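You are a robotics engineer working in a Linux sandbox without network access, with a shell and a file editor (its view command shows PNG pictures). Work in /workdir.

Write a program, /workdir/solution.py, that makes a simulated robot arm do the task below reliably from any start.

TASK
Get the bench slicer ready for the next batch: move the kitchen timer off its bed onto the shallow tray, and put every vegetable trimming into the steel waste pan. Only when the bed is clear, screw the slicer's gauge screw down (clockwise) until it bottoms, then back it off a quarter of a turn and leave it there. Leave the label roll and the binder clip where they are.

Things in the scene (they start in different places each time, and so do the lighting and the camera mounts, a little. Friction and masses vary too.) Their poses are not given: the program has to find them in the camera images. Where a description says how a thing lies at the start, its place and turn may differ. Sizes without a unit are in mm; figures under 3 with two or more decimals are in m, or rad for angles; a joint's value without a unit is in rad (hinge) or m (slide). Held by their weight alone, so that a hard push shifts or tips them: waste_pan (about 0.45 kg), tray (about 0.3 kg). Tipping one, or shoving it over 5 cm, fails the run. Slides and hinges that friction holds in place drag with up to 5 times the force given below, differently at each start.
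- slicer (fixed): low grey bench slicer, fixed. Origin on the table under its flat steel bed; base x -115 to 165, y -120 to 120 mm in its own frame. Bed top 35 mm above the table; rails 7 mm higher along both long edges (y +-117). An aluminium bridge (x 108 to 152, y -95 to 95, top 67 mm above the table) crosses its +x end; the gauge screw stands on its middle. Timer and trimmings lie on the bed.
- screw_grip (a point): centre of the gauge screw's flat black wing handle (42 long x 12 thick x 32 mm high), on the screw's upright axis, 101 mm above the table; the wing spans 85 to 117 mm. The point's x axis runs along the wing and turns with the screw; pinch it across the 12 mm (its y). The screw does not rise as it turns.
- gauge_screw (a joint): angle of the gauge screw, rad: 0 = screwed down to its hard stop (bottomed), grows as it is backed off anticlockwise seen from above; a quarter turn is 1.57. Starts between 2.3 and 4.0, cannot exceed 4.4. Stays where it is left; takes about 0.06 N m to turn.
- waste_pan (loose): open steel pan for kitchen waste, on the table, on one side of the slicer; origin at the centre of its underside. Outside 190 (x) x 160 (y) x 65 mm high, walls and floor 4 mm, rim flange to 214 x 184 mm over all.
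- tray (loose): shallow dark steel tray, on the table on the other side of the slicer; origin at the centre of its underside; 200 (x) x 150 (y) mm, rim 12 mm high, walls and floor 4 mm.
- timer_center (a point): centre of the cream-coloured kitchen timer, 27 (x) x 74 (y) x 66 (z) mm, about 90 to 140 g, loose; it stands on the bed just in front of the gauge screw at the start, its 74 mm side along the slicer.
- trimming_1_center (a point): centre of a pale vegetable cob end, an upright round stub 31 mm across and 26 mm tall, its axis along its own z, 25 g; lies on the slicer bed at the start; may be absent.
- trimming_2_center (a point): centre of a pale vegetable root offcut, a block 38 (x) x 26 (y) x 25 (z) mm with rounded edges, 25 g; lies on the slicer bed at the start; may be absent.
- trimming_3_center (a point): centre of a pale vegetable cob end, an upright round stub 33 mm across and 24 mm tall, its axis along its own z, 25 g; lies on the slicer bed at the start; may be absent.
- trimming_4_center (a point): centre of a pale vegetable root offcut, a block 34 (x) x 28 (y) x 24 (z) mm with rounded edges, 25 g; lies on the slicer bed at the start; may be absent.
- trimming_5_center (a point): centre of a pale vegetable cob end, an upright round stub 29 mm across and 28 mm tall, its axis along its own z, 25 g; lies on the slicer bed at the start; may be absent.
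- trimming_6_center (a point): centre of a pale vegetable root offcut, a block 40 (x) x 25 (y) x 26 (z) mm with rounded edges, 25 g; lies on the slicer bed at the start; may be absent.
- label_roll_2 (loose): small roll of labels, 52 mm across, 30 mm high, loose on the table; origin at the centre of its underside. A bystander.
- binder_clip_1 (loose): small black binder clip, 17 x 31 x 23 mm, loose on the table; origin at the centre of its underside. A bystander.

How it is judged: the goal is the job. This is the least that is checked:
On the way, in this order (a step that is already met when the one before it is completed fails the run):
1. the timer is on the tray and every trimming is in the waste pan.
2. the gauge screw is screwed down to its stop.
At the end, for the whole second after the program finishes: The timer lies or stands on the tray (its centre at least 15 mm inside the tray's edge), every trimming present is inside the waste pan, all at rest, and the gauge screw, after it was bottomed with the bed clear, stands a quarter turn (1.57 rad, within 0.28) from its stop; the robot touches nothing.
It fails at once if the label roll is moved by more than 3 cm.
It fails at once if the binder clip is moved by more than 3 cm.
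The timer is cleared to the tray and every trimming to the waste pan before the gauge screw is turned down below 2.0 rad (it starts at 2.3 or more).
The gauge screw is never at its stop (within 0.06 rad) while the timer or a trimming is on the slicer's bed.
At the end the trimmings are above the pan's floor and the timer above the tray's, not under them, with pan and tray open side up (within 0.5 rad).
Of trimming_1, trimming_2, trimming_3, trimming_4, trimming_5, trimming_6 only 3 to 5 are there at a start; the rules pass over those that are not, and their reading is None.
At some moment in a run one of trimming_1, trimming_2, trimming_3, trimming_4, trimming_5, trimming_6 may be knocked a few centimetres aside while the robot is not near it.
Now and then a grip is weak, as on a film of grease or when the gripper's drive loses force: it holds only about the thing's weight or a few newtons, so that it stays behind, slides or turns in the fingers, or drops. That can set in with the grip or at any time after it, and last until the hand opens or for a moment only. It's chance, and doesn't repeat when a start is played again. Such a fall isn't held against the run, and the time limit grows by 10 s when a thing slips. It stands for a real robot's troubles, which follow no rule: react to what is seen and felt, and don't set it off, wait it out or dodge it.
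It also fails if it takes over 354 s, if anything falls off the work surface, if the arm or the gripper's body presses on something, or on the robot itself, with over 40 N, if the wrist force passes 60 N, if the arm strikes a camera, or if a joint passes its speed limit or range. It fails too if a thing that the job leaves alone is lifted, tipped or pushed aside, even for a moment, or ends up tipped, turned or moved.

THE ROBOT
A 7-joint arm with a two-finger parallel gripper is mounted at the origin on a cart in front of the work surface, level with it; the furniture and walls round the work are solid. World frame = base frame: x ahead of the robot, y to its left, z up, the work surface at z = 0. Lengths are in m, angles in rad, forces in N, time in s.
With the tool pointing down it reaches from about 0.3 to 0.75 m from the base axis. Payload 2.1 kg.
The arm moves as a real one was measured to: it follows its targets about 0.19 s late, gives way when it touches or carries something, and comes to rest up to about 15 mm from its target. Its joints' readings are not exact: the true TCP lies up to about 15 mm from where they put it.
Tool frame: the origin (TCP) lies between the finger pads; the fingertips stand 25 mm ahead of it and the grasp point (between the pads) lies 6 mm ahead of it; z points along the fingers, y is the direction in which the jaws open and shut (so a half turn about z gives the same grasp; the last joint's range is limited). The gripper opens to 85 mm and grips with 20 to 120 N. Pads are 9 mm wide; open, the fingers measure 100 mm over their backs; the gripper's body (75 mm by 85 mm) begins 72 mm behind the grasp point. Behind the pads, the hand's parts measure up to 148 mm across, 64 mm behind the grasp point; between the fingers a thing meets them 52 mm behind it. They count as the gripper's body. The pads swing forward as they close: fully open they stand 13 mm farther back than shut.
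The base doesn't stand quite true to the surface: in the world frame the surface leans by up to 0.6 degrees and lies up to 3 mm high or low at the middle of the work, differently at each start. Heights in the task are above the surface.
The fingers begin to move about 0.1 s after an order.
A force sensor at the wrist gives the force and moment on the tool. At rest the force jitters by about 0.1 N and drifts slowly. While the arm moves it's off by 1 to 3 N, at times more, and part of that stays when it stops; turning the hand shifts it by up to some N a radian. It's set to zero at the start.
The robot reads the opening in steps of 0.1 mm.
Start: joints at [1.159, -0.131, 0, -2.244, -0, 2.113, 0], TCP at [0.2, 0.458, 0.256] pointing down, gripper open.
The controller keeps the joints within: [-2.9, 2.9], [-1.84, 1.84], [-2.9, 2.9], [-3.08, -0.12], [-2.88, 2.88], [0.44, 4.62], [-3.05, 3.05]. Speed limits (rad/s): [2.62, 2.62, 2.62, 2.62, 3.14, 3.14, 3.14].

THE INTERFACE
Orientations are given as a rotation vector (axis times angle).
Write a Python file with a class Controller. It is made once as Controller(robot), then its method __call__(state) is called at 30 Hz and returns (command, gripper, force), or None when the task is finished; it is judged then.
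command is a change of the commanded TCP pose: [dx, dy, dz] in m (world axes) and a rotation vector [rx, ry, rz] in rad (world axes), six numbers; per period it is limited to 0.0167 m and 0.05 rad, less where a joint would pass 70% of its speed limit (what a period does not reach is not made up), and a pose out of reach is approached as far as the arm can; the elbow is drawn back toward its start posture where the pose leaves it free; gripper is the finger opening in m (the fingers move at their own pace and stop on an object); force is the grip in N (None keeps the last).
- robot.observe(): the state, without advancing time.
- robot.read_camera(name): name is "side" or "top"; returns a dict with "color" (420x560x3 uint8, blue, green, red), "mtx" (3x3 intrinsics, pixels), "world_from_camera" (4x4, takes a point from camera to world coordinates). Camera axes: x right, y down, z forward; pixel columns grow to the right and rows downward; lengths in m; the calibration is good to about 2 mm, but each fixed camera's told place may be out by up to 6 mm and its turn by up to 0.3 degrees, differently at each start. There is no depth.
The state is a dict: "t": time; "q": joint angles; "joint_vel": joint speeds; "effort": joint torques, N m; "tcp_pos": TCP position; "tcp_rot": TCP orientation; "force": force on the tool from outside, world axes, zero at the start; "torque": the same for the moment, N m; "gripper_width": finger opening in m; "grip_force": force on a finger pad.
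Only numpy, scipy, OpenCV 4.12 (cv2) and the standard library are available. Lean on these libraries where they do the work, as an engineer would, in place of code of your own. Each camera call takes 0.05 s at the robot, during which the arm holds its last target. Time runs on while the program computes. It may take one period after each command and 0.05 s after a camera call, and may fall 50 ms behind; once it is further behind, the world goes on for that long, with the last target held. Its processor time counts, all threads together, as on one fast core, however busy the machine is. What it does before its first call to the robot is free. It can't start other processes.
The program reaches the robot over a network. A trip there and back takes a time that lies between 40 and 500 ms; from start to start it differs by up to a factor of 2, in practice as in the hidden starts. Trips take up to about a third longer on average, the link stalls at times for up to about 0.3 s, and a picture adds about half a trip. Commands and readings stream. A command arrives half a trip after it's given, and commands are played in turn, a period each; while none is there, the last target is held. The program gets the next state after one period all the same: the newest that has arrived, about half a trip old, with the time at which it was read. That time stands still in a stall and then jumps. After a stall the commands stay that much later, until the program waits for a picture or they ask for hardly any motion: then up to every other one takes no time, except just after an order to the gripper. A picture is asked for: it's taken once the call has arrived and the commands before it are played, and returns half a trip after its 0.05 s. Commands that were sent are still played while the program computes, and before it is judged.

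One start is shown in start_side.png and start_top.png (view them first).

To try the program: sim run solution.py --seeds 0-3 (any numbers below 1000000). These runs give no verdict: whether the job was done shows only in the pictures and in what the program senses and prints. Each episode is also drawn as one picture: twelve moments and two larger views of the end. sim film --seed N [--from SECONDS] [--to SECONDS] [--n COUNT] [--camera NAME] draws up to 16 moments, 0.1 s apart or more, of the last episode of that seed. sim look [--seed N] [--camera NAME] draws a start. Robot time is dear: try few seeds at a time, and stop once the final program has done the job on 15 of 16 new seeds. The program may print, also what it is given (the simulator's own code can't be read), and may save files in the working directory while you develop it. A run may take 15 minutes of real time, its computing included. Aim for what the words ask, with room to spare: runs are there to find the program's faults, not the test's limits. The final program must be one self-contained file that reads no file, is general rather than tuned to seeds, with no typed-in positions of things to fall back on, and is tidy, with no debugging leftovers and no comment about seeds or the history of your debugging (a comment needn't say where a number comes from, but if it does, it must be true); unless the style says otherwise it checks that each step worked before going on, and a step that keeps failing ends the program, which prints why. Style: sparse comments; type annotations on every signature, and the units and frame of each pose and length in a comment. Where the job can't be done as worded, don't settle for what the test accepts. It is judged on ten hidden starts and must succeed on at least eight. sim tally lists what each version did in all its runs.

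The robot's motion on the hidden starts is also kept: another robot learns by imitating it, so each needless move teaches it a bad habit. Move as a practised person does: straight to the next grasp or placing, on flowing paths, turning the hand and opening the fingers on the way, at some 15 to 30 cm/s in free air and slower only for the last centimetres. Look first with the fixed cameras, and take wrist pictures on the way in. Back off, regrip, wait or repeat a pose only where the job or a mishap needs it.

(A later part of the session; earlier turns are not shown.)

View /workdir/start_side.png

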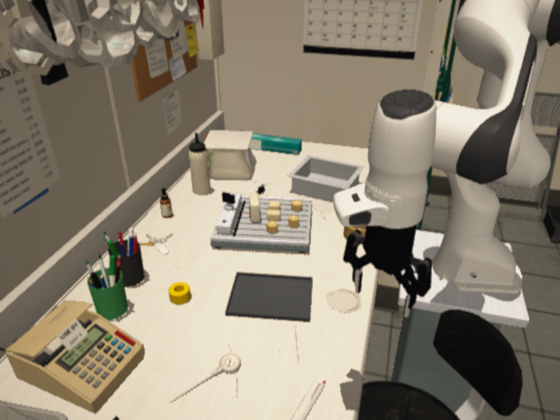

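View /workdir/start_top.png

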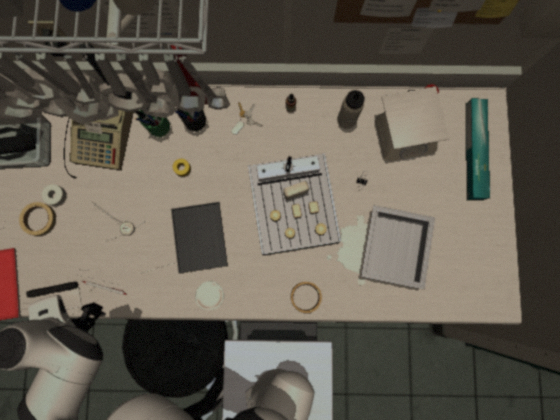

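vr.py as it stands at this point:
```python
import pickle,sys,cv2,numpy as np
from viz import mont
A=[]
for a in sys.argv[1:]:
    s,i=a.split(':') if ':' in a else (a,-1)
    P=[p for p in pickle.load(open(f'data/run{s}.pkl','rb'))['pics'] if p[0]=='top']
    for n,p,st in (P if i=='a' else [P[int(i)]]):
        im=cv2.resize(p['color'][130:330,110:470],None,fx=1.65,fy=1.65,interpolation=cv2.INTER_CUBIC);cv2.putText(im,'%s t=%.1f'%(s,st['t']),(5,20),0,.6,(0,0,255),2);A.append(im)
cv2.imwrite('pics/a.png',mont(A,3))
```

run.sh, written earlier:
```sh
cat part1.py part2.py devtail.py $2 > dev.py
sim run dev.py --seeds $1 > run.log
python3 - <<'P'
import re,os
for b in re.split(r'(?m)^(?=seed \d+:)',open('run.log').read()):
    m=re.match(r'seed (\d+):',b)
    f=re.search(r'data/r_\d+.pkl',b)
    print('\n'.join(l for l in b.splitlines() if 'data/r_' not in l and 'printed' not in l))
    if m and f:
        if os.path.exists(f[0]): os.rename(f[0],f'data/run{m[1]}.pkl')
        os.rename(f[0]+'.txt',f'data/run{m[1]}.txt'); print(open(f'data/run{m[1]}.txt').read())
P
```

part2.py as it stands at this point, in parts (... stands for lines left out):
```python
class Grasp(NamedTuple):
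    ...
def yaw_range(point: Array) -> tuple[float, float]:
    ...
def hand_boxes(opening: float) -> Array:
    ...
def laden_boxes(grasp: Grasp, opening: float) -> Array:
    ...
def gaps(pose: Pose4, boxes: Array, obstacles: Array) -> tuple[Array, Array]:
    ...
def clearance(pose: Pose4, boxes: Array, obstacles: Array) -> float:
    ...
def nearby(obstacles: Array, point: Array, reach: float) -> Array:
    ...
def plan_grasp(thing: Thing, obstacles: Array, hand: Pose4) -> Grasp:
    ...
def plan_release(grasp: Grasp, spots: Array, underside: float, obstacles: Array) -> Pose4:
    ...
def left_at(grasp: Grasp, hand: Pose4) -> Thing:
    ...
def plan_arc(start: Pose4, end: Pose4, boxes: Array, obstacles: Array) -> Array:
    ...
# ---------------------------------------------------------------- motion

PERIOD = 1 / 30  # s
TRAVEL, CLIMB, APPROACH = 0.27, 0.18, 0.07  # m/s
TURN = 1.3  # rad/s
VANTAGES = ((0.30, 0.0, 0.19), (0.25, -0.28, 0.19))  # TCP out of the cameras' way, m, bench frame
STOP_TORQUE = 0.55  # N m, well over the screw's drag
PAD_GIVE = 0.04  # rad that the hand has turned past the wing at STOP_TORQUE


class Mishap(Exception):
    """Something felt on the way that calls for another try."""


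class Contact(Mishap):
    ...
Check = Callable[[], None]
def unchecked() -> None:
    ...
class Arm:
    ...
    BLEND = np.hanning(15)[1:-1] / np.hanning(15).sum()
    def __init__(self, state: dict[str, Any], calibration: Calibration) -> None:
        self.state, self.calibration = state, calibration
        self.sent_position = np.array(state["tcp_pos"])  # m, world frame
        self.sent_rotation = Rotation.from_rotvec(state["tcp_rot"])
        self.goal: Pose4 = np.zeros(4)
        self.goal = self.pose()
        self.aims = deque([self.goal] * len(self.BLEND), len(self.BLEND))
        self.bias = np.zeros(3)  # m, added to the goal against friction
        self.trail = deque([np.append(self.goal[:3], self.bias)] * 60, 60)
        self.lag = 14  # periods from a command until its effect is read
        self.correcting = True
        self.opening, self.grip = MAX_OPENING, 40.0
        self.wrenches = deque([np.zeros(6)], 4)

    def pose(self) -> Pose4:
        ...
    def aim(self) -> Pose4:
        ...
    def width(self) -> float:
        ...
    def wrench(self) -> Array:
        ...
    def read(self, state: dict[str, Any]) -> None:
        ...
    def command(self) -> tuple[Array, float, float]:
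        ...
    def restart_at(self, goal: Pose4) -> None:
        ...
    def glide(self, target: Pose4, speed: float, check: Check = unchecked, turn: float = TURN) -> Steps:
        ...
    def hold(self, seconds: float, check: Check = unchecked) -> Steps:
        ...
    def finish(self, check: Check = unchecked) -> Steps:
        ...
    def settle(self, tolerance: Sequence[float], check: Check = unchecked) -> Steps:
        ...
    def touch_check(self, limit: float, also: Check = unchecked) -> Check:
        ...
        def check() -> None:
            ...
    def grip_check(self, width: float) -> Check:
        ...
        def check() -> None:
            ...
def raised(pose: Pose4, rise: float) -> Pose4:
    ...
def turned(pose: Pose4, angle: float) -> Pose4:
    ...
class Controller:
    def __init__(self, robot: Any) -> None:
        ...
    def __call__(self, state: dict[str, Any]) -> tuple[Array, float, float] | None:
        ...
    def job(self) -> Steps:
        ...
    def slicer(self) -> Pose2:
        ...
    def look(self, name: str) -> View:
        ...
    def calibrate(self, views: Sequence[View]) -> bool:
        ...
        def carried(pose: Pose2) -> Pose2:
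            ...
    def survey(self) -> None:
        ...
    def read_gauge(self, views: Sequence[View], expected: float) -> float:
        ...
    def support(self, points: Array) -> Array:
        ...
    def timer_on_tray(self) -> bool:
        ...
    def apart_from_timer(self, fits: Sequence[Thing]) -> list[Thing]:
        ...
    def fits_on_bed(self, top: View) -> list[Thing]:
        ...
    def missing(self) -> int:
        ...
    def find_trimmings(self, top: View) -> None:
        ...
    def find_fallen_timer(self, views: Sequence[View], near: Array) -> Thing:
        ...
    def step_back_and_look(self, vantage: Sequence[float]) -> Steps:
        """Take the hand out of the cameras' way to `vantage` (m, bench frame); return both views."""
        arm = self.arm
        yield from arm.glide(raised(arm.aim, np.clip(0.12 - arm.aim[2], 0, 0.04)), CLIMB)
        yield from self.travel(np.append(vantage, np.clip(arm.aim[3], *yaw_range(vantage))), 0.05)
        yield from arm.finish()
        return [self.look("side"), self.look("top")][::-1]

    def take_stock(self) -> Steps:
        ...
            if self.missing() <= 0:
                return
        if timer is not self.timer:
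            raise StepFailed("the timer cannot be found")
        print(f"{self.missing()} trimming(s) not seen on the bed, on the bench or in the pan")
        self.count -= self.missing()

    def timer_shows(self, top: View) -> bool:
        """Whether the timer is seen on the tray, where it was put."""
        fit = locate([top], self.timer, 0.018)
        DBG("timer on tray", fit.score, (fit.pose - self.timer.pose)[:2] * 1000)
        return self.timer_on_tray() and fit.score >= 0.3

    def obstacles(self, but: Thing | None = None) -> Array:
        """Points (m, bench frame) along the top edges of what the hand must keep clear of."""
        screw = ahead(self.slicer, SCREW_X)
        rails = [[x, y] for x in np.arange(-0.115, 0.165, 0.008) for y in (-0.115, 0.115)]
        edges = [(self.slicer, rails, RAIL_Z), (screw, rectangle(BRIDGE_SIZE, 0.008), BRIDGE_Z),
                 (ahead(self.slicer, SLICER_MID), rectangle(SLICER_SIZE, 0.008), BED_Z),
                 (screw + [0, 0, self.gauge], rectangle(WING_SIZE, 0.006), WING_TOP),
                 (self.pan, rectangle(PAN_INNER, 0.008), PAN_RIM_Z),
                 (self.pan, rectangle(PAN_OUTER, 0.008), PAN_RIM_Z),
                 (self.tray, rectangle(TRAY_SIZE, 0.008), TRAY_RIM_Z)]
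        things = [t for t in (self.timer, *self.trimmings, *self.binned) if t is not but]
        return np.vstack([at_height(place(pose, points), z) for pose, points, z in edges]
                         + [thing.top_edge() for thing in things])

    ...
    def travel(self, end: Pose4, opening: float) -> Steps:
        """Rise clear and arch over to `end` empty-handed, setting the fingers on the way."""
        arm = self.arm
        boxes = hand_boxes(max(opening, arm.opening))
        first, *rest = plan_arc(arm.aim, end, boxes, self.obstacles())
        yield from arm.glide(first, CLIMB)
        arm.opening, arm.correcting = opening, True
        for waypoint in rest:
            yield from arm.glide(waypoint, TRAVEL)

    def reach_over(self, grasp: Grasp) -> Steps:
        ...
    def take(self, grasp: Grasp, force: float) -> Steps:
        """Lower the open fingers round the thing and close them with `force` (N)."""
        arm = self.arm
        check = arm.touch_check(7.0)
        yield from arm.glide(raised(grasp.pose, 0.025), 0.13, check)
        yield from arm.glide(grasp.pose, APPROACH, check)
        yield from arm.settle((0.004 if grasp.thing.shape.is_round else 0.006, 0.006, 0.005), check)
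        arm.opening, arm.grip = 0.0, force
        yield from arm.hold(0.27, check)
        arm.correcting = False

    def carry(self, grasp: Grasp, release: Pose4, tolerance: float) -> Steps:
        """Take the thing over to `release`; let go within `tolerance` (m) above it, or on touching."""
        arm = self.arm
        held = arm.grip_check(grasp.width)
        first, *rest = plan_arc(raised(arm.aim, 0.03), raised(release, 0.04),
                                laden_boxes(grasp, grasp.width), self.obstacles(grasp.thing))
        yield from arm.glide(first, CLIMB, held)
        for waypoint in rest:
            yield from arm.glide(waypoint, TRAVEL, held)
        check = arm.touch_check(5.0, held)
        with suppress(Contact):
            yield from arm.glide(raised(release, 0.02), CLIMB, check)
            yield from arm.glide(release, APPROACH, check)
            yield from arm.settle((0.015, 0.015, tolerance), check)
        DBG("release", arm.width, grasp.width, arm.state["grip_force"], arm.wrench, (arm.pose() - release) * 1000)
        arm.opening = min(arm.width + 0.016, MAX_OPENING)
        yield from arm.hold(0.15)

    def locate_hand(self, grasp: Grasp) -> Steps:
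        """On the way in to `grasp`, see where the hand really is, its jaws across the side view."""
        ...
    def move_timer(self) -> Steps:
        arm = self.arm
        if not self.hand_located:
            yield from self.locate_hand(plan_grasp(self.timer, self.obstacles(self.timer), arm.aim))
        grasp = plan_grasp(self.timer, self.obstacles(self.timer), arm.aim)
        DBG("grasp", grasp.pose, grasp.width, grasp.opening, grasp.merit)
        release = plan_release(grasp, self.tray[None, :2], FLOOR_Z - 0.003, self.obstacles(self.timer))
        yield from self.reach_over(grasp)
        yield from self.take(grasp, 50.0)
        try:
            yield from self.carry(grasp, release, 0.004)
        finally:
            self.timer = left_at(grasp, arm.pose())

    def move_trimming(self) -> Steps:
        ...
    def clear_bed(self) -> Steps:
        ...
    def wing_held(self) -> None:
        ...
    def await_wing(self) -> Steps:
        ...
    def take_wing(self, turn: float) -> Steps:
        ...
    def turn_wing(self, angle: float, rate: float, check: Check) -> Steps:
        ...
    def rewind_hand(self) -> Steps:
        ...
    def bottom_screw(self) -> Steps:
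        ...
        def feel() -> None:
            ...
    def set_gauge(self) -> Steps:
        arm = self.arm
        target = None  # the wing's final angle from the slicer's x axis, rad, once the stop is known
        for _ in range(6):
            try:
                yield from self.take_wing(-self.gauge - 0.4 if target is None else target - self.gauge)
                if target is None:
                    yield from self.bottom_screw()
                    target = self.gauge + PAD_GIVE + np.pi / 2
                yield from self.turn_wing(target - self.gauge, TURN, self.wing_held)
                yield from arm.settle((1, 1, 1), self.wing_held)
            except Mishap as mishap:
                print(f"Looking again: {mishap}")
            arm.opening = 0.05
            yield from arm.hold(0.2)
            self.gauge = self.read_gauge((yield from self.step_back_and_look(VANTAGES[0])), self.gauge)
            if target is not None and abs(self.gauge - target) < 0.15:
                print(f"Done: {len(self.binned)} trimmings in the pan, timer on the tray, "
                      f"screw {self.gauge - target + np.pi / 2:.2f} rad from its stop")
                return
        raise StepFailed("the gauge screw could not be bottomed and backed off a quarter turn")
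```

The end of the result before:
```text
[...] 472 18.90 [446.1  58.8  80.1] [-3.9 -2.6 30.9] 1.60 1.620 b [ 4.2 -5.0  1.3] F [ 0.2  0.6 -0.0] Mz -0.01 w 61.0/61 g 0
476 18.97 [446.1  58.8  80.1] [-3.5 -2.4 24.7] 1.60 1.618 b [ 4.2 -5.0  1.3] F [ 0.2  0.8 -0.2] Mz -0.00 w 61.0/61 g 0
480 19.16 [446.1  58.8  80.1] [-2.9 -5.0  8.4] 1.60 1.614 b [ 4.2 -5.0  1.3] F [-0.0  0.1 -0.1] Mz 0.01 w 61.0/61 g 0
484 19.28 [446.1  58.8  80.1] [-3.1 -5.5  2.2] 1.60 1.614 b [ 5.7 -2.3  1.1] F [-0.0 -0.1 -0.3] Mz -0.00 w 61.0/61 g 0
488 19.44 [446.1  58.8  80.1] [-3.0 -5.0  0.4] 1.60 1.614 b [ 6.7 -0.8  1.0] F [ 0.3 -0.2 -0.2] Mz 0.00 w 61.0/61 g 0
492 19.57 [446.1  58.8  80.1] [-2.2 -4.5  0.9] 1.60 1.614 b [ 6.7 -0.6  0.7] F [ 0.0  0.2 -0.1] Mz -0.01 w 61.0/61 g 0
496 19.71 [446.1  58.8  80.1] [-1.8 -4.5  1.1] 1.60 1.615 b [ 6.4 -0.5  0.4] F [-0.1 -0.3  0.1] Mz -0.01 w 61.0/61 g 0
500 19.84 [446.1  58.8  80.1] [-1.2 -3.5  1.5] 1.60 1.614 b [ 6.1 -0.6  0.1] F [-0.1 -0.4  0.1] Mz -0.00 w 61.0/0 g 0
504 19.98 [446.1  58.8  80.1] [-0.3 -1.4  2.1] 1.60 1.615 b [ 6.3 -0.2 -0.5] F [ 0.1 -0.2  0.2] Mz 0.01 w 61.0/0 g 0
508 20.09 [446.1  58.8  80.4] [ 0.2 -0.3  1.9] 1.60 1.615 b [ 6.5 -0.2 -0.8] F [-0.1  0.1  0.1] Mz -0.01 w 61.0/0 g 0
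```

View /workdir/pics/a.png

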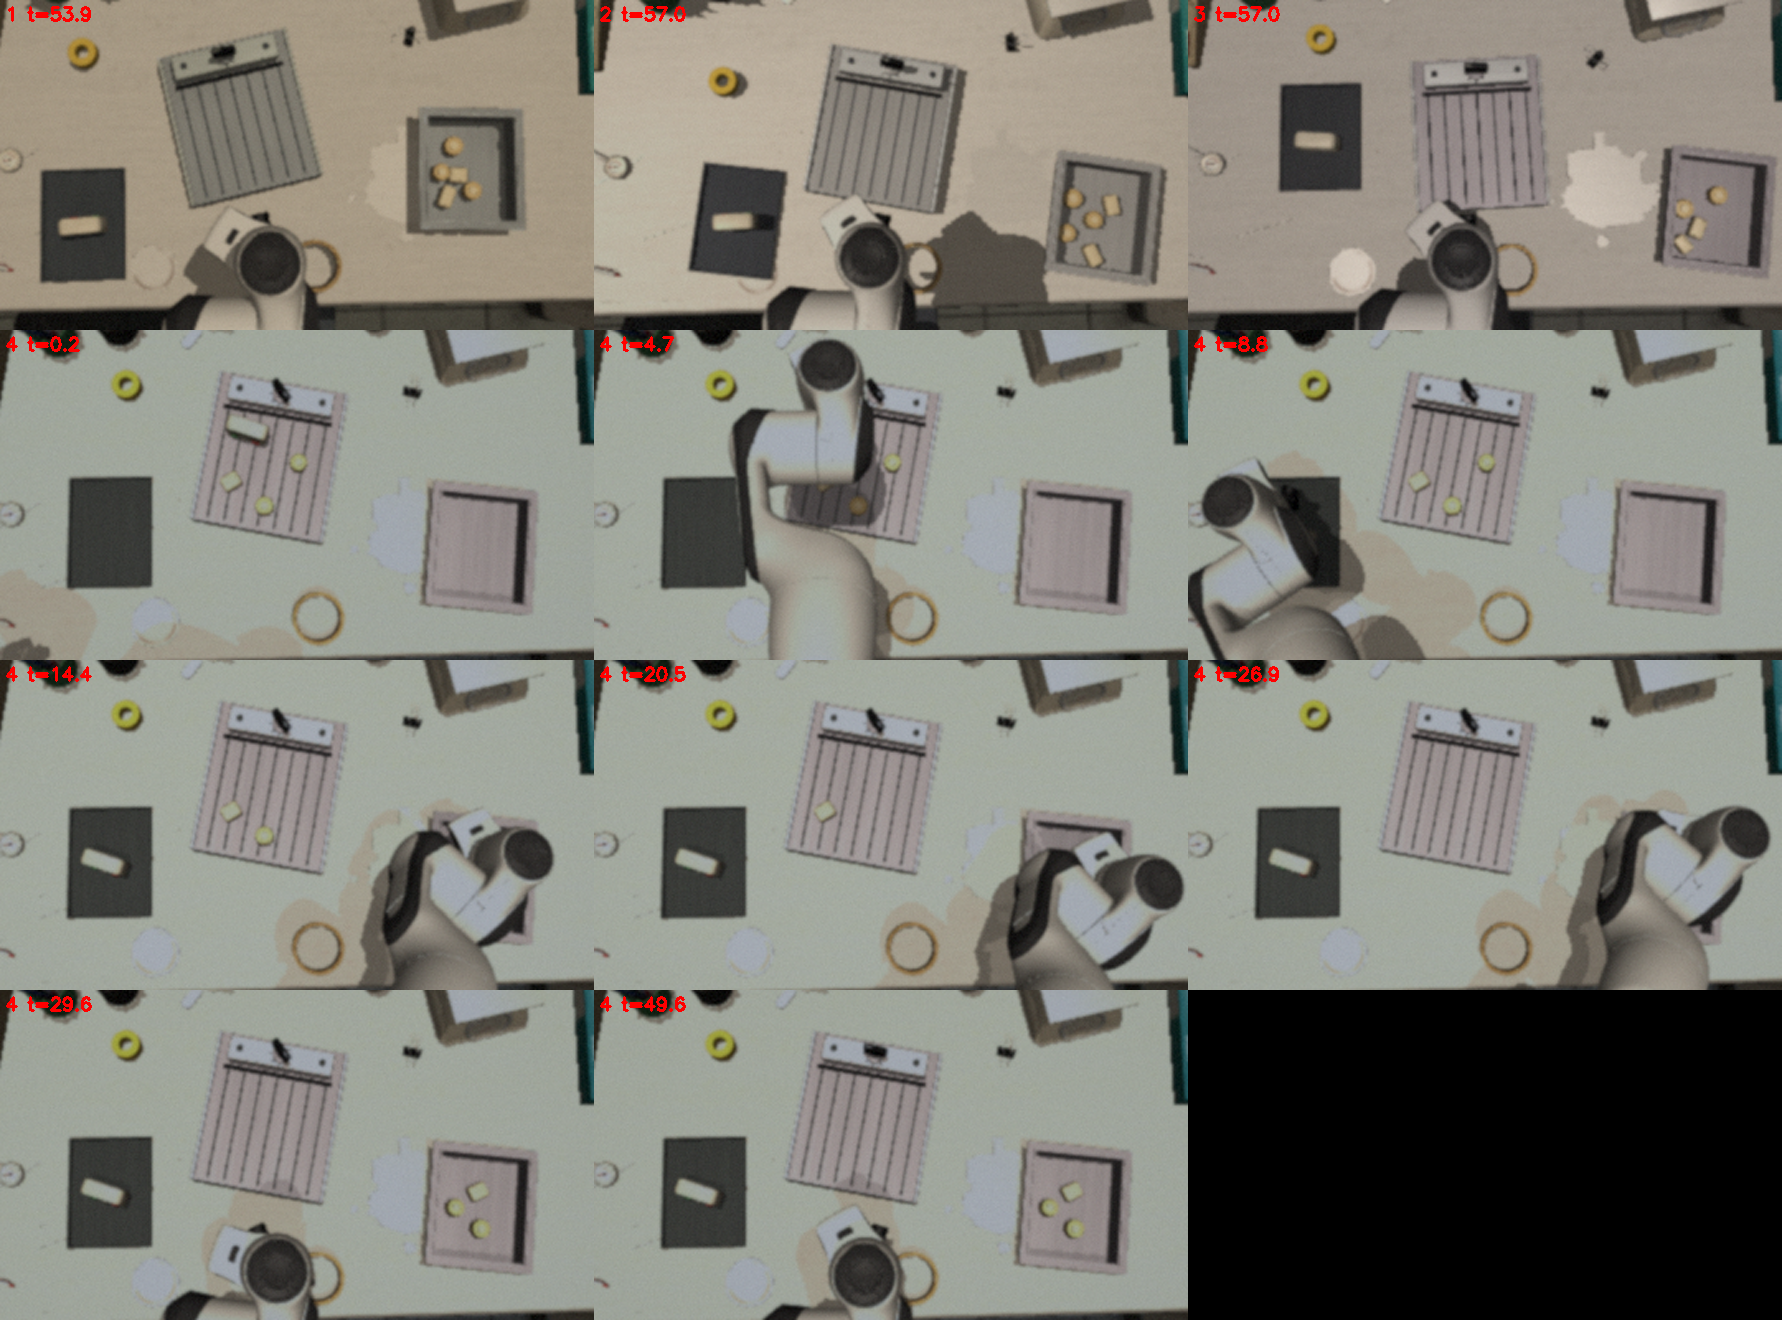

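```bash
cd /workdir; cat > ed.py <<'E'
class Ed:
    def __init__(s,f): s.f=f; s.s=open(f).read()
    def rep(s,a,b):
        assert a in s.s,a
        s.s=s.s.replace(a,b); s.w()
    def between(s,a,b,new):
        i=s.s.index(a); j=s.s.index(b,i) if b else len(s.s)
        s.s=s.s[:i]+new+s.s[j:]; s.w()
    def w(s): open(s.f,'w').write(s.s)
E
python3 - <<'E'
from ed import Ed
e=Ed('part2.py')
e.between("    def timer_shows","    def obstacles",'''    def timer_shows(self, top: View) -> bool:
        """Whether the timer was put on the dark tray and a pale patch of its size shows there."""
        step = 0.003  # m
        area = at_height(place(self.tray, grid(0.1, step)), TRAY_RIM_Z)
        paler = sample(self.first_views[0].dark - top.dark, top.project(area)) > 0.3
        patch = np.sum(paler & (inset(self.tray, TRAY_SIZE, area) > 0.003)) * step ** 2
        DBG("timer on tray", patch * 1e6)
        return self.timer_on_tray() and patch > 0.65 * np.prod(TIMER_UPRIGHT.size[:2])

''')
e.rep("arm.opening, arm.correcting = opening, True","arm.opening = opening")
e.rep("        check = arm.touch_check(7.0)\n","        arm.correcting = True\n        check = arm.touch_check(7.0)\n")
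e.rep("        self.correcting = True\n","        self.correcting = False\n")
e.rep("FLOOR_Z - 0.003, self","FLOOR_Z - 0.001, self")
e.rep("release, 0.004)","release, 0.006)")
e.rep("touch_check(5.0, held)","touch_check(4.5, held)")
e.rep("PAD_GIVE = 0.04","PAD_GIVE = 0.07")
e.rep('''        yield from arm.hold(0.15)
''','''        yield from arm.hold(0.15)
        if arm.pose()[2] > release[2] + 0.03:
            raise Mishap("the thing came to rest too high")
''')
e.rep('''            self.gauge = self.read_gauge((yield from self.step_back_and_look(VANTAGES[0])), self.gauge)
''','''            vantage = at_height(ahead(self.slicer, SCREW_X)[:2] - [0.22, 0], 0.17)
            self.gauge = self.read_gauge((yield from self.step_back_and_look(vantage)), self.gauge)
''')
e.rep('''        arm = self.arm
        yield from arm.glide(raised(arm.aim, np.clip(0.12''','''        arm = self.arm
        arm.correcting = False
        yield from arm.glide(raised(arm.aim, np.clip(0.12''')
E
cat > inj1.py <<'E'

_rng=np.random.default_rng(_tm.time_ns()); _I=dict(left={'timer':_rng.uniform(.03,.2),'trim':_rng.uniform(.09,.17)},n=0)
def INJECT(s,st,out):
    k='trim' if s.timer_on_tray() else 'timer'
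    if k in _I['left'] and s.arm.opening==0 and st['grip_force']>5:
        dest=(s.pan if k=='trim' else s.tray)
        d=local(s.slicer,s.arm.pose())[1]*np.sign(dest[1]-s.slicer[1])+.06
        if d>_I['left'][k] and np.linalg.norm(s.arm.pose()[:2]-s.arm.goal[:2])>.08:
            DBG('INJECT',k,d); del _I['left'][k]; _I['n']=9
    if _I['n']>0:
        _I['n']-=1; return out[0],0.05,out[2]
    return out
E
bash run.sh 5-8 inj1.py | grep -vE "settle|hand |rim|calib" | sed -E 's/Thing\(shape=Shape\(size=//g; s/, is_round=//g; s/np.float64//g; s/pose=array//g'; python3 vr.py 5:2 5:-2 5 6:2 6:-2 6 7:2 7:-2 7 8:2 8:-2 8
```

View /workdir/pics/a.png

```text

seed 5: ran (53.36 s, 1.11 s of it while the program computed)
  peaks (forces smoothed over 0.04 s; joint_speed as a share of its limit): {'wrist_N': 10.83, 'joint_speed': 0.42}
0.64 [0] wing 0.495 0.000
0.64 [0] survey 4 0.495 3.142 13
5.03 [85] grasp [0.607 0.07  0.107 1.601] 0.027 0.057 0.014
7.87 [168] INJECT timer 0.108
8.76 [195] PRINT Looking again: the fingers are empty
11.25 [246] timer on tray 5148.000
11.25 [246] stock (0.074, 0.027, 0.066)False), ([ 0.454, -0.2  ,  1.588]), base=0.004, score=0.4948851466178894) 0 [(0.031, 0.031, 0.026)True), ([0.53 , 0.093, 0.   ]), base=(0.035), score=0.7652326822280884), (0.031, 0.031, 0.026)True), ([0.478, 0.051, 0.   ]), base=(0.035), score=0.7595698833465576), (0.033, 0.027, 0.024)False), ([0.541, 0.033, 1.803]), base=(0.035), score=0.6271837949752808), (0.033, 0.027, 0.024)False), ([ 0.575, -0.017,  0.494]), base=(0.035), score=0.6267238855361938)]
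11.25 [246] grasp [0.53  0.093 0.08  1.601] 0.031 0.061 0.014
15.51 [371] PRINT Looking again: the fingers are empty
18.44 [434] timer on tray 5139.000
18.44 [434] stock (0.074, 0.027, 0.066)False), ([ 0.454, -0.2  ,  1.588]), base=0.004, score=0.4948851466178894) 1 [(0.031, 0.031, 0.026)True), ([0.478, 0.051, 0.   ]), base=(0.035), score=0.7597305178642273), (0.033, 0.027, 0.024)False), ([ 0.575, -0.017,  0.494]), base=(0.035), score=0.6309774518013), (0.033, 0.027, 0.024)False), ([0.541, 0.033, 1.863]), base=(0.035), score=0.6291919946670532)]
18.44 [434] grasp [0.478 0.051 0.08  1.863] 0.031 0.061 0.014
22.87 [564] release 0.026 0.031 39.936 [-0.025  0.151 -0.762 -0.044 -0.056  0.001] [-3.119 -0.815  8.256  7.442]
23.43 [568] grasp [0.541 0.033 0.08  1.803] 0.027 0.057 0.014
28.44 [717] release 0.026 0.027 40.676 [ 0.491 -0.176 -0.757 -0.043 -0.036  0.005] [-1.719  1.013  8.507  8.768]
28.97 [721] grasp [ 0.575 -0.017  0.081  0.464] 0.025 0.055 0.013
34.21 [878] release 0.024 0.025 40.993 [ 0.035 -0.005 -0.867 -0.01  -0.075  0.004] [-1.809  0.107 11.605  6.405]
34.84 [882] timer on tray 5148.000
38.38 [988] SCREW
47.03 [1248] stop -0.099
51.87 [1365] wing 0.533 1.601

seed 6: ran (57.55 s, 3.88 s of it while the program computed)
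  peaks (forces smoothed over 0.04 s; joint_speed as a share of its limit): {'wrist_N': 10.87, 'joint_speed': 0.41}
0.59 [0] wing 0.513 2.648
0.59 [0] survey 3 0.463 2.648 13
5.08 [91] grasp [ 0.593 -0.009  0.107  1.481] 0.027 0.049 0.011
7.58 [165] INJECT timer 0.049
7.73 [169] PRINT Looking again: the fingers are empty
10.11 [219] timer on tray 0.000
10.11 [219] fallen [(0.074, 0.027, 0.066)False), ([ 0.595, -0.01 ,  1.481]), base=0.035, score=0.45314720273017883), (0.066, 0.027, 0.074)False), ([ 0.744, -0.08 ,  2.91 ]), base=0.0, score=0.005168303847312927)]
10.11 [219] stock (0.074, 0.027, 0.066)False), ([ 0.595, -0.01 ,  1.481]), base=0.035, score=0.45314720273017883) 0 [(0.031, 0.031, 0.026)True), ([0.542, 0.046, 0.   ]), base=(0.035), score=0.7124003171920776), (0.031, 0.031, 0.026)True), ([0.46 , 0.035, 0.   ]), base=(0.035), score=0.7105266451835632), (0.033, 0.027, 0.024)False), ([ 0.504, -0.079,  1.459]), base=(0.035), score=0.5336063504219055)]
10.11 [219] grasp [ 0.595 -0.01   0.107  1.481] 0.027 0.041 0.009
17.03 [385] release 0.025 0.027 52.620 [-0.316 -0.592 -1.148 -0.09  -0.037  0.   ] [-7.29   0.089  4.635 -5.492]
17.74 [389] grasp [0.542 0.046 0.08  1.481] 0.031 0.061 0.014
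23.13 [549] PRINT Looking again: the fingers are empty
26.22 [613] timer on tray 2592.000
26.22 [613] stock (0.074, 0.027, 0.066)False), ([ 0.557, -0.341,  1.476]), base=0.004, score=0.45314720273017883) 0 [(0.031, 0.031, 0.026)True), ([0.472, 0.085, 0.   ]), base=(0.035), score=0.7871376872062683), (0.031, 0.031, 0.026)True), ([0.475, 0.227, 0.   ]), base=(0.0), score=0.7702046036720276), (0.033, 0.027, 0.024)False), ([ 0.504, -0.079,  1.451]), base=(0.035), score=0.5362383723258972)]
26.22 [613] grasp [ 0.504 -0.079  0.08   1.451] 0.027 0.057 0.014
31.74 [762] release 0.026 0.027 40.823 [-0.765  1.093 -0.975  0.036 -0.008  0.001] [-5.342 -3.423 11.284  8.689]
32.33 [766] grasp [0.472 0.085 0.08  1.451] 0.031 0.061 0.013
37.69 [911] release 0.030 0.031 39.997 [-0.355  0.622 -0.879 -0.025 -0.032  0.005] [-5.099 -2.419 10.736  6.849]
38.23 [915] grasp [0.475 0.228 0.045 1.451] 0.031 0.053 0.008
43.52 [1058] release 0.027 0.031 40.106 [ 0.367  0.187 -1.48  -0.033 -0.032 -0.   ] [-5.603  1.482  7.852 14.583]
44.17 [1062] timer on tray 2565.000
47.60 [1166] SCREW
51.29 [1276] stop -0.076
56.08 [1392] wing 0.451 1.631

seed 7: ran (86.68 s, 6.42 s of it while the program computed)
  peaks (forces smoothed over 0.04 s; joint_speed as a share of its limit): {'wrist_N': 28.22, 'joint_speed': 0.41}
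0.47 [0] wing 0.473 0.090
0.47 [0] survey 4 0.387 3.232 11
4.71 [87] grasp [0.593 0.031 0.107 1.691] 0.027 0.049 0.013
7.38 [166] INJECT timer 0.130
8.22 [191] PRINT Looking again: the fingers are empty
10.88 [252] timer on tray 2655.000
10.88 [252] stock (0.074, 0.027, 0.066)False), ([0.486, 0.286, 1.701]), base=0.004, score=0.3868675231933594) 0 [(0.031, 0.031, 0.026)True), ([0.452, 0.022, 0.   ]), base=(0.035), score=0.7480037808418274), (0.031, 0.031, 0.026)True), ([0.476, 0.108, 0.   ]), base=(0.035), score=0.7382086515426636), (0.033, 0.027, 0.024)False), ([0.518, 0.078, 1.107]), base=(0.035), score=0.6124926209449768), (0.038, 0.025, 0.025)False), ([ 0.529, -0.015,  0.202]), base=(0.035), score=0.6121551990509033)]
10.88 [252] grasp [0.452 0.022 0.08  1.691] 0.031 0.061 0.014
15.40 [385] PRINT Looking again: the fingers are empty
18.35 [449] timer on tray 2664.000
18.35 [449] stock (0.074, 0.027, 0.066)False), ([0.486, 0.286, 1.701]), base=0.004, score=0.3868675231933594) 0 [(0.031, 0.031, 0.026)True), ([ 0.517, -0.221,  0.   ]), base=(0.0), score=0.8033708930015564), (0.031, 0.031, 0.026)True), ([0.476, 0.108, 0.   ]), base=(0.035), score=0.7391602396965027), (0.033, 0.027, 0.024)False), ([0.518, 0.078, 1.107]), base=(0.035), score=0.6183095574378967), (0.038, 0.025, 0.025)False), ([ 0.529, -0.015,  0.202]), base=(0.035), score=0.6135146617889404)]
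18.35 [449] grasp [0.476 0.108 0.08  1.953] 0.031 0.061 0.014
23.75 [592] release 0.026 0.031 39.607 [-0.316 -0.711 -0.731 -0.14  -0.053  0.001] [-4.774  2.325  6.173 -4.091]
24.17 [596] grasp [0.518 0.078 0.08  1.107] 0.027 0.057 0.013
29.99 [753] release 0.026 0.027 40.516 [-0.418 -1.659  5.142 -0.288  0.137  0.011] [ -5.134   2.15   48.543 -17.793]
30.48 [757] grasp [ 0.529 -0.015  0.079  1.743] 0.038 0.068 0.012
35.67 [894] release 0.038 0.038 48.879 [-3.286  1.499 10.812  0.229  0.877 -0.007] [-6.246  0.703 15.683 -4.134]
36.10 [898] grasp [0.529 0.307 0.05  2.97 ] 0.025 0.055 0.006
42.65 [1059] timer on tray 2691.000
42.65 [1059] stock (0.074, 0.027, 0.066)False), ([0.486, 0.286, 1.701]), base=0.004, score=0.3868675231933594) 3 [(0.031, 0.031, 0.026)True), ([ 0.517, -0.221,  0.   ]), base=(0.0), score=0.8041231036186218)]
42.65 [1059] grasp [ 0.517 -0.221  0.045  0.282] 0.031 0.061 0.009
48.82 [1202] timer on tray 2691.000
48.82 [1202] stock (0.074, 0.027, 0.066)False), ([0.486, 0.286, 1.701]), base=0.004, score=0.3868675231933594) 3 [(0.031, 0.031, 0.026)True), ([ 0.517, -0.222,  0.   ]), base=(0.0), score=0.8121188879013062)]
48.82 [1202] grasp [ 0.517 -0.222  0.045  0.282] 0.031 0.061 0.014
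53.83 [1316] timer on tray 2700.000
53.83 [1316] stock (0.074, 0.027, 0.066)False), ([0.486, 0.286, 1.701]), base=0.004, score=0.3868675231933594) 3 [(0.031, 0.031, 0.026)True), ([ 0.518, -0.223,  0.   ]), base=(0.0), score=0.8127667307853699)]
53.83 [1316] grasp [ 0.518 -0.223  0.045  0.282] 0.031 0.061 0.014
59.14 [1436] timer on tray 2664.000
59.14 [1436] stock (0.074, 0.027, 0.066)False), ([0.486, 0.286, 1.701]), base=0.004, score=0.3868675231933594) 3 [(0.031, 0.031, 0.026)True), ([ 0.518, -0.223,  0.   ]), base=(0.0), score=0.8177177309989929)]
59.14 [1436] grasp [ 0.518 -0.223  0.045  0.282] 0.031 0.061 0.014
64.63 [1560] timer on tray 2682.000
64.63 [1560] stock (0.074, 0.027, 0.066)False), ([0.486, 0.286, 1.701]), base=0.004, score=0.3868675231933594) 3 [(0.031, 0.031, 0.026)True), ([ 0.517, -0.223,  0.   ]), base=(0.0), score=0.816409170627594)]
64.63 [1560] grasp [ 0.517 -0.223  0.045  0.544] 0.031 0.061 0.013
69.70 [1676] timer on tray 2691.000
69.70 [1676] stock (0.074, 0.027, 0.066)False), ([0.486, 0.286, 1.701]), base=0.004, score=0.3868675231933594) 4 []
72.74 [1765] SCREW
80.97 [2012] stop -0.088
85.23 [2122] wing 0.510 1.601

seed 8: ran (83.48 s, 17.52 s of it while the program computed)
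  peaks (forces smoothed over 0.04 s; joint_speed as a share of its limit): {'wrist_N': 18.62, 'joint_speed': 0.42}
seed 5 drawn, picture: /workdir/pics/film_26_5.png
seed 6 drawn, picture: /workdir/pics/film_26_6.png
seed 7 drawn, picture: /workdir/pics/film_26_7.png
seed 8 drawn, picture: /workdir/pics/film_26_8.png
4 run
0.68 [0] wing 0.493 -0.090
0.68 [0] survey 3 0.511 3.052 13
5.15 [83] grasp [0.571 0.068 0.107 1.601] 0.027 0.057 0.013
8.00 [167] INJECT timer 0.134
8.90 [194] PRINT Looking again: the fingers are empty
11.93 [257] timer on tray 0.000
11.93 [257] fallen [(0.074, 0.066, 0.027)False), ([ 0.525, -0.156,  1.047]), base=0.0, score=0.17242854833602905), (0.074, 0.066, 0.027)False), ([ 0.527, -0.151,  0.957]), base=0.0, score=0.2482956349849701)]
11.93 [257] stock (0.074, 0.066, 0.027)False), ([ 0.527, -0.151,  0.957]), base=0.0, score=0.2482956349849701) 0 [(0.031, 0.031, 0.026)True), ([0.437, 0.092, 0.   ]), base=(0.035), score=0.7886906266212463), (0.031, 0.031, 0.026)True), ([0.501, 0.088, 0.   ]), base=(0.035), score=0.7880806922912598), (0.038, 0.025, 0.025)False), ([0.471, 0.019, 0.695]), base=(0.035), score=0.6886391043663025)]
11.93 [257] grasp [ 0.527 -0.151  0.039  0.957] 0.066 0.085 0.011
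18.68 [376] timer on tray 0.000
18.68 [376] fallen [(0.074, 0.066, 0.027)False), ([ 0.528, -0.157,  1.047]), base=0.0, score=0.17669951915740967), (0.074, 0.066, 0.027)False), ([ 0.529, -0.154,  0.987]), base=0.0, score=0.27082300186157227)]
18.68 [376] stock (0.074, 0.066, 0.027)False), ([ 0.529, -0.154,  0.987]), base=0.0, score=0.27082300186157227) 0 [(0.031, 0.031, 0.026)True), ([0.501, 0.088, 0.   ]), base=(0.035), score=0.7896519303321838), (0.031, 0.031, 0.026)True), ([0.444, 0.133, 0.   ]), base=(0.035), score=0.7751424908638), (0.038, 0.025, 0.025)False), ([0.471, 0.019, 0.695]), base=(0.035), score=0.6908230781555176)]
18.68 [376] grasp [ 0.529 -0.154  0.039  0.987] 0.066 0.085 0.012
25.97 [517] timer on tray 0.000
25.97 [517] fallen [(0.074, 0.066, 0.027)False), ([ 0.532, -0.158,  1.077]), base=0.0, score=0.18913282454013824), (0.074, 0.066, 0.027)False), ([ 0.533, -0.152,  0.987]), base=0.0, score=0.2703905701637268)]
25.97 [517] stock (0.074, 0.066, 0.027)False), ([ 0.533, -0.152,  0.987]), base=0.0, score=0.2703905701637268) 0 [(0.031, 0.031, 0.026)True), ([0.501, 0.088, 0.   ]), base=(0.035), score=0.7882084250450134), (0.031, 0.031, 0.026)True), ([0.444, 0.133, 0.   ]), base=(0.035), score=0.7730845808982849), (0.038, 0.025, 0.025)False), ([0.471, 0.019, 0.695]), base=(0.035), score=0.6863279938697815)]
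25.97 [517] grasp [ 0.533 -0.152  0.039  0.987] 0.066 0.085 0.012
32.23 [653] release 0.064 0.066 57.935 [-0.49  -0.922 -1.08  -0.116  0.032  0.005] [ -8.122  -0.203   4.276 -11.996]
32.77 [657] grasp [0.471 0.019 0.081 0.695] 0.025 0.055 0.014
37.83 [782] timer on tray 0.000
37.83 [782] fallen [(0.066, 0.027, 0.074)False), ([ 0.316, -0.577,  1.631]), base=0.0, score=0.03223348408937454), (0.074, 0.066, 0.027)False), ([ 0.303, -0.282,  1.983]), base=0.0, score=0.18133285641670227)]
37.83 [782] stock (0.074, 0.066, 0.027)False), ([ 0.303, -0.282,  1.983]), base=0.0, score=0.18133285641670227) 0 [(0.031, 0.031, 0.026)True), ([0.501, 0.088, 0.   ]), base=(0.035), score=0.7885295152664185), (0.031, 0.031, 0.026)True), ([0.444, 0.133, 0.   ]), base=(0.035), score=0.7735410332679749), (0.038, 0.025, 0.025)False), ([0.477, 0.015, 0.695]), base=(0.035), score=0.6842758059501648)]
37.83 [782] grasp [ 0.303 -0.282  0.039 -1.159] 0.066 0.085 0.009
43.04 [880] PRINT Looking again: the fingers are empty
45.92 [942] timer on tray 0.000
45.92 [942] fallen [(0.074, 0.066, 0.027)False), ([ 0.285, -0.126,  2.648]), base=0.0, score=0.10593704134225845), (0.066, 0.027, 0.074)False), ([ 0.234, -0.342,  1.863]), base=0.0, score=0.16821034252643585)]
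45.92 [942] stock (0.066, 0.027, 0.074)False), ([ 0.234, -0.342,  1.863]), base=0.0, score=0.16821034252643585) 0 [(0.031, 0.031, 0.026)True), ([0.501, 0.088, 0.   ]), base=(0.035), score=0.7889759540557861), (0.031, 0.031, 0.026)True), ([0.444, 0.133, 0.   ]), base=(0.035), score=0.7725964188575745), (0.038, 0.025, 0.025)False), ([0.477, 0.015, 0.695]), base=(0.035), score=0.683120846748352)]
45.92 [942] grasp [ 0.234 -0.342  0.08  -1.279] 0.027 0.057 0.014
50.92 [1034] PRINT Looking again: the fingers are empty
53.67 [1093] timer on tray 0.000
53.67 [1093] fallen [(0.066, 0.027, 0.074)False), ([ 0.116, -0.276,  1.481]), base=0.0, score=0.21192170679569244), (0.066, 0.027, 0.074)False), ([ 0.116, -0.293,  1.511]), base=0.0, score=0.29805800318717957)]
53.67 [1093] stock (0.066, 0.027, 0.074)False), ([ 0.116, -0.293,  1.511]), base=0.0, score=0.29805800318717957) 0 [(0.031, 0.031, 0.026)True), ([0.501, 0.088, 0.   ]), base=(0.035), score=0.7887605428695679), (0.031, 0.031, 0.026)True), ([0.444, 0.133, 0.   ]), base=(0.035), score=0.7739848494529724), (0.038, 0.025, 0.025)False), ([0.477, 0.016, 0.665]), base=(0.035), score=0.6854294538497925)]
53.67 [1093] grasp [ 0.116 -0.293  0.08  -1.631] 0.027 0.057 0.014
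58.77 [1190] PRINT Looking again: the fingers are empty
61.48 [1246] timer on tray 0.000
61.48 [1246] fallen [(0.066, 0.027, 0.074)False), ([ 0.118, -0.266,  1.451]), base=0.0, score=0.2087947130203247), (0.074, 0.027, 0.066)False), ([ 0.114, -0.306,  1.481]), base=0.0, score=0.29801028966903687)]
61.48 [1246] stock (0.074, 0.027, 0.066)False), ([ 0.114, -0.306,  1.481]), base=0.0, score=0.29801028966903687) 0 [(0.031, 0.031, 0.026)True), ([0.501, 0.088, 0.   ]), base=(0.035), score=0.7892261147499084), (0.031, 0.031, 0.026)True), ([0.444, 0.133, 0.   ]), base=(0.035), score=0.7720911502838135), (0.038, 0.025, 0.025)False), ([0.477, 0.016, 0.695]), base=(0.035), score=0.6838416457176208)]
61.48 [1246] grasp [ 0.114 -0.306  0.072 -1.661] 0.027 0.057 0.014
66.53 [1344] PRINT Looking again: the fingers are empty
69.25 [1402] timer on tray 0.000
69.25 [1402] fallen [(0.074, 0.027, 0.066)False), ([ 0.116, -0.28 ,  1.481]), base=0.0, score=0.18642520904541016), (0.066, 0.027, 0.074)False), ([ 0.117, -0.29 ,  1.541]), base=0.0, score=0.3046603798866272)]
69.25 [1402] stock (0.066, 0.027, 0.074)False), ([ 0.117, -0.29 ,  1.541]), base=0.0, score=0.3046603798866272) 0 [(0.031, 0.031, 0.026)True), ([0.501, 0.088, 0.   ]), base=(0.035), score=0.7907654047012329), (0.031, 0.031, 0.026)True), ([0.444, 0.133, 0.   ]), base=(0.035), score=0.7717679142951965), (0.038, 0.025, 0.025)False), ([0.477, 0.015, 0.665]), base=(0.035), score=0.6863710284233093)]
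69.25 [1402] grasp [ 0.117 -0.29   0.08  -1.601] 0.027 0.057 0.014
74.17 [1497] PRINT Looking again: the fingers are empty
76.87 [1553] timer on tray 0.000
76.87 [1553] fallen [(0.066, 0.027, 0.074)False), ([ 0.117, -0.274,  1.481]), base=0.0, score=0.18790575861930847), (0.066, 0.027, 0.074)False), ([ 0.116, -0.296,  1.511]), base=0.0, score=0.3025106191635132)]
76.87 [1553] stock (0.066, 0.027, 0.074)False), ([ 0.116, -0.296,  1.511]), base=0.0, score=0.3025106191635132) 0 [(0.031, 0.031, 0.026)True), ([0.501, 0.088, 0.   ]), base=(0.035), score=0.7906225919723511), (0.031, 0.031, 0.026)True), ([0.444, 0.133, 0.   ]), base=(0.035), score=0.7723925113677979), (0.038, 0.025, 0.025)False), ([0.477, 0.015, 0.695]), base=(0.035), score=0.6831153035163879)]
76.87 [1553] grasp [ 0.116 -0.296  0.08  -1.631] 0.027 0.057 0.014
81.95 [1649] PRINT Stopped: clearing the bed keeps failing: the fingers are empty
```

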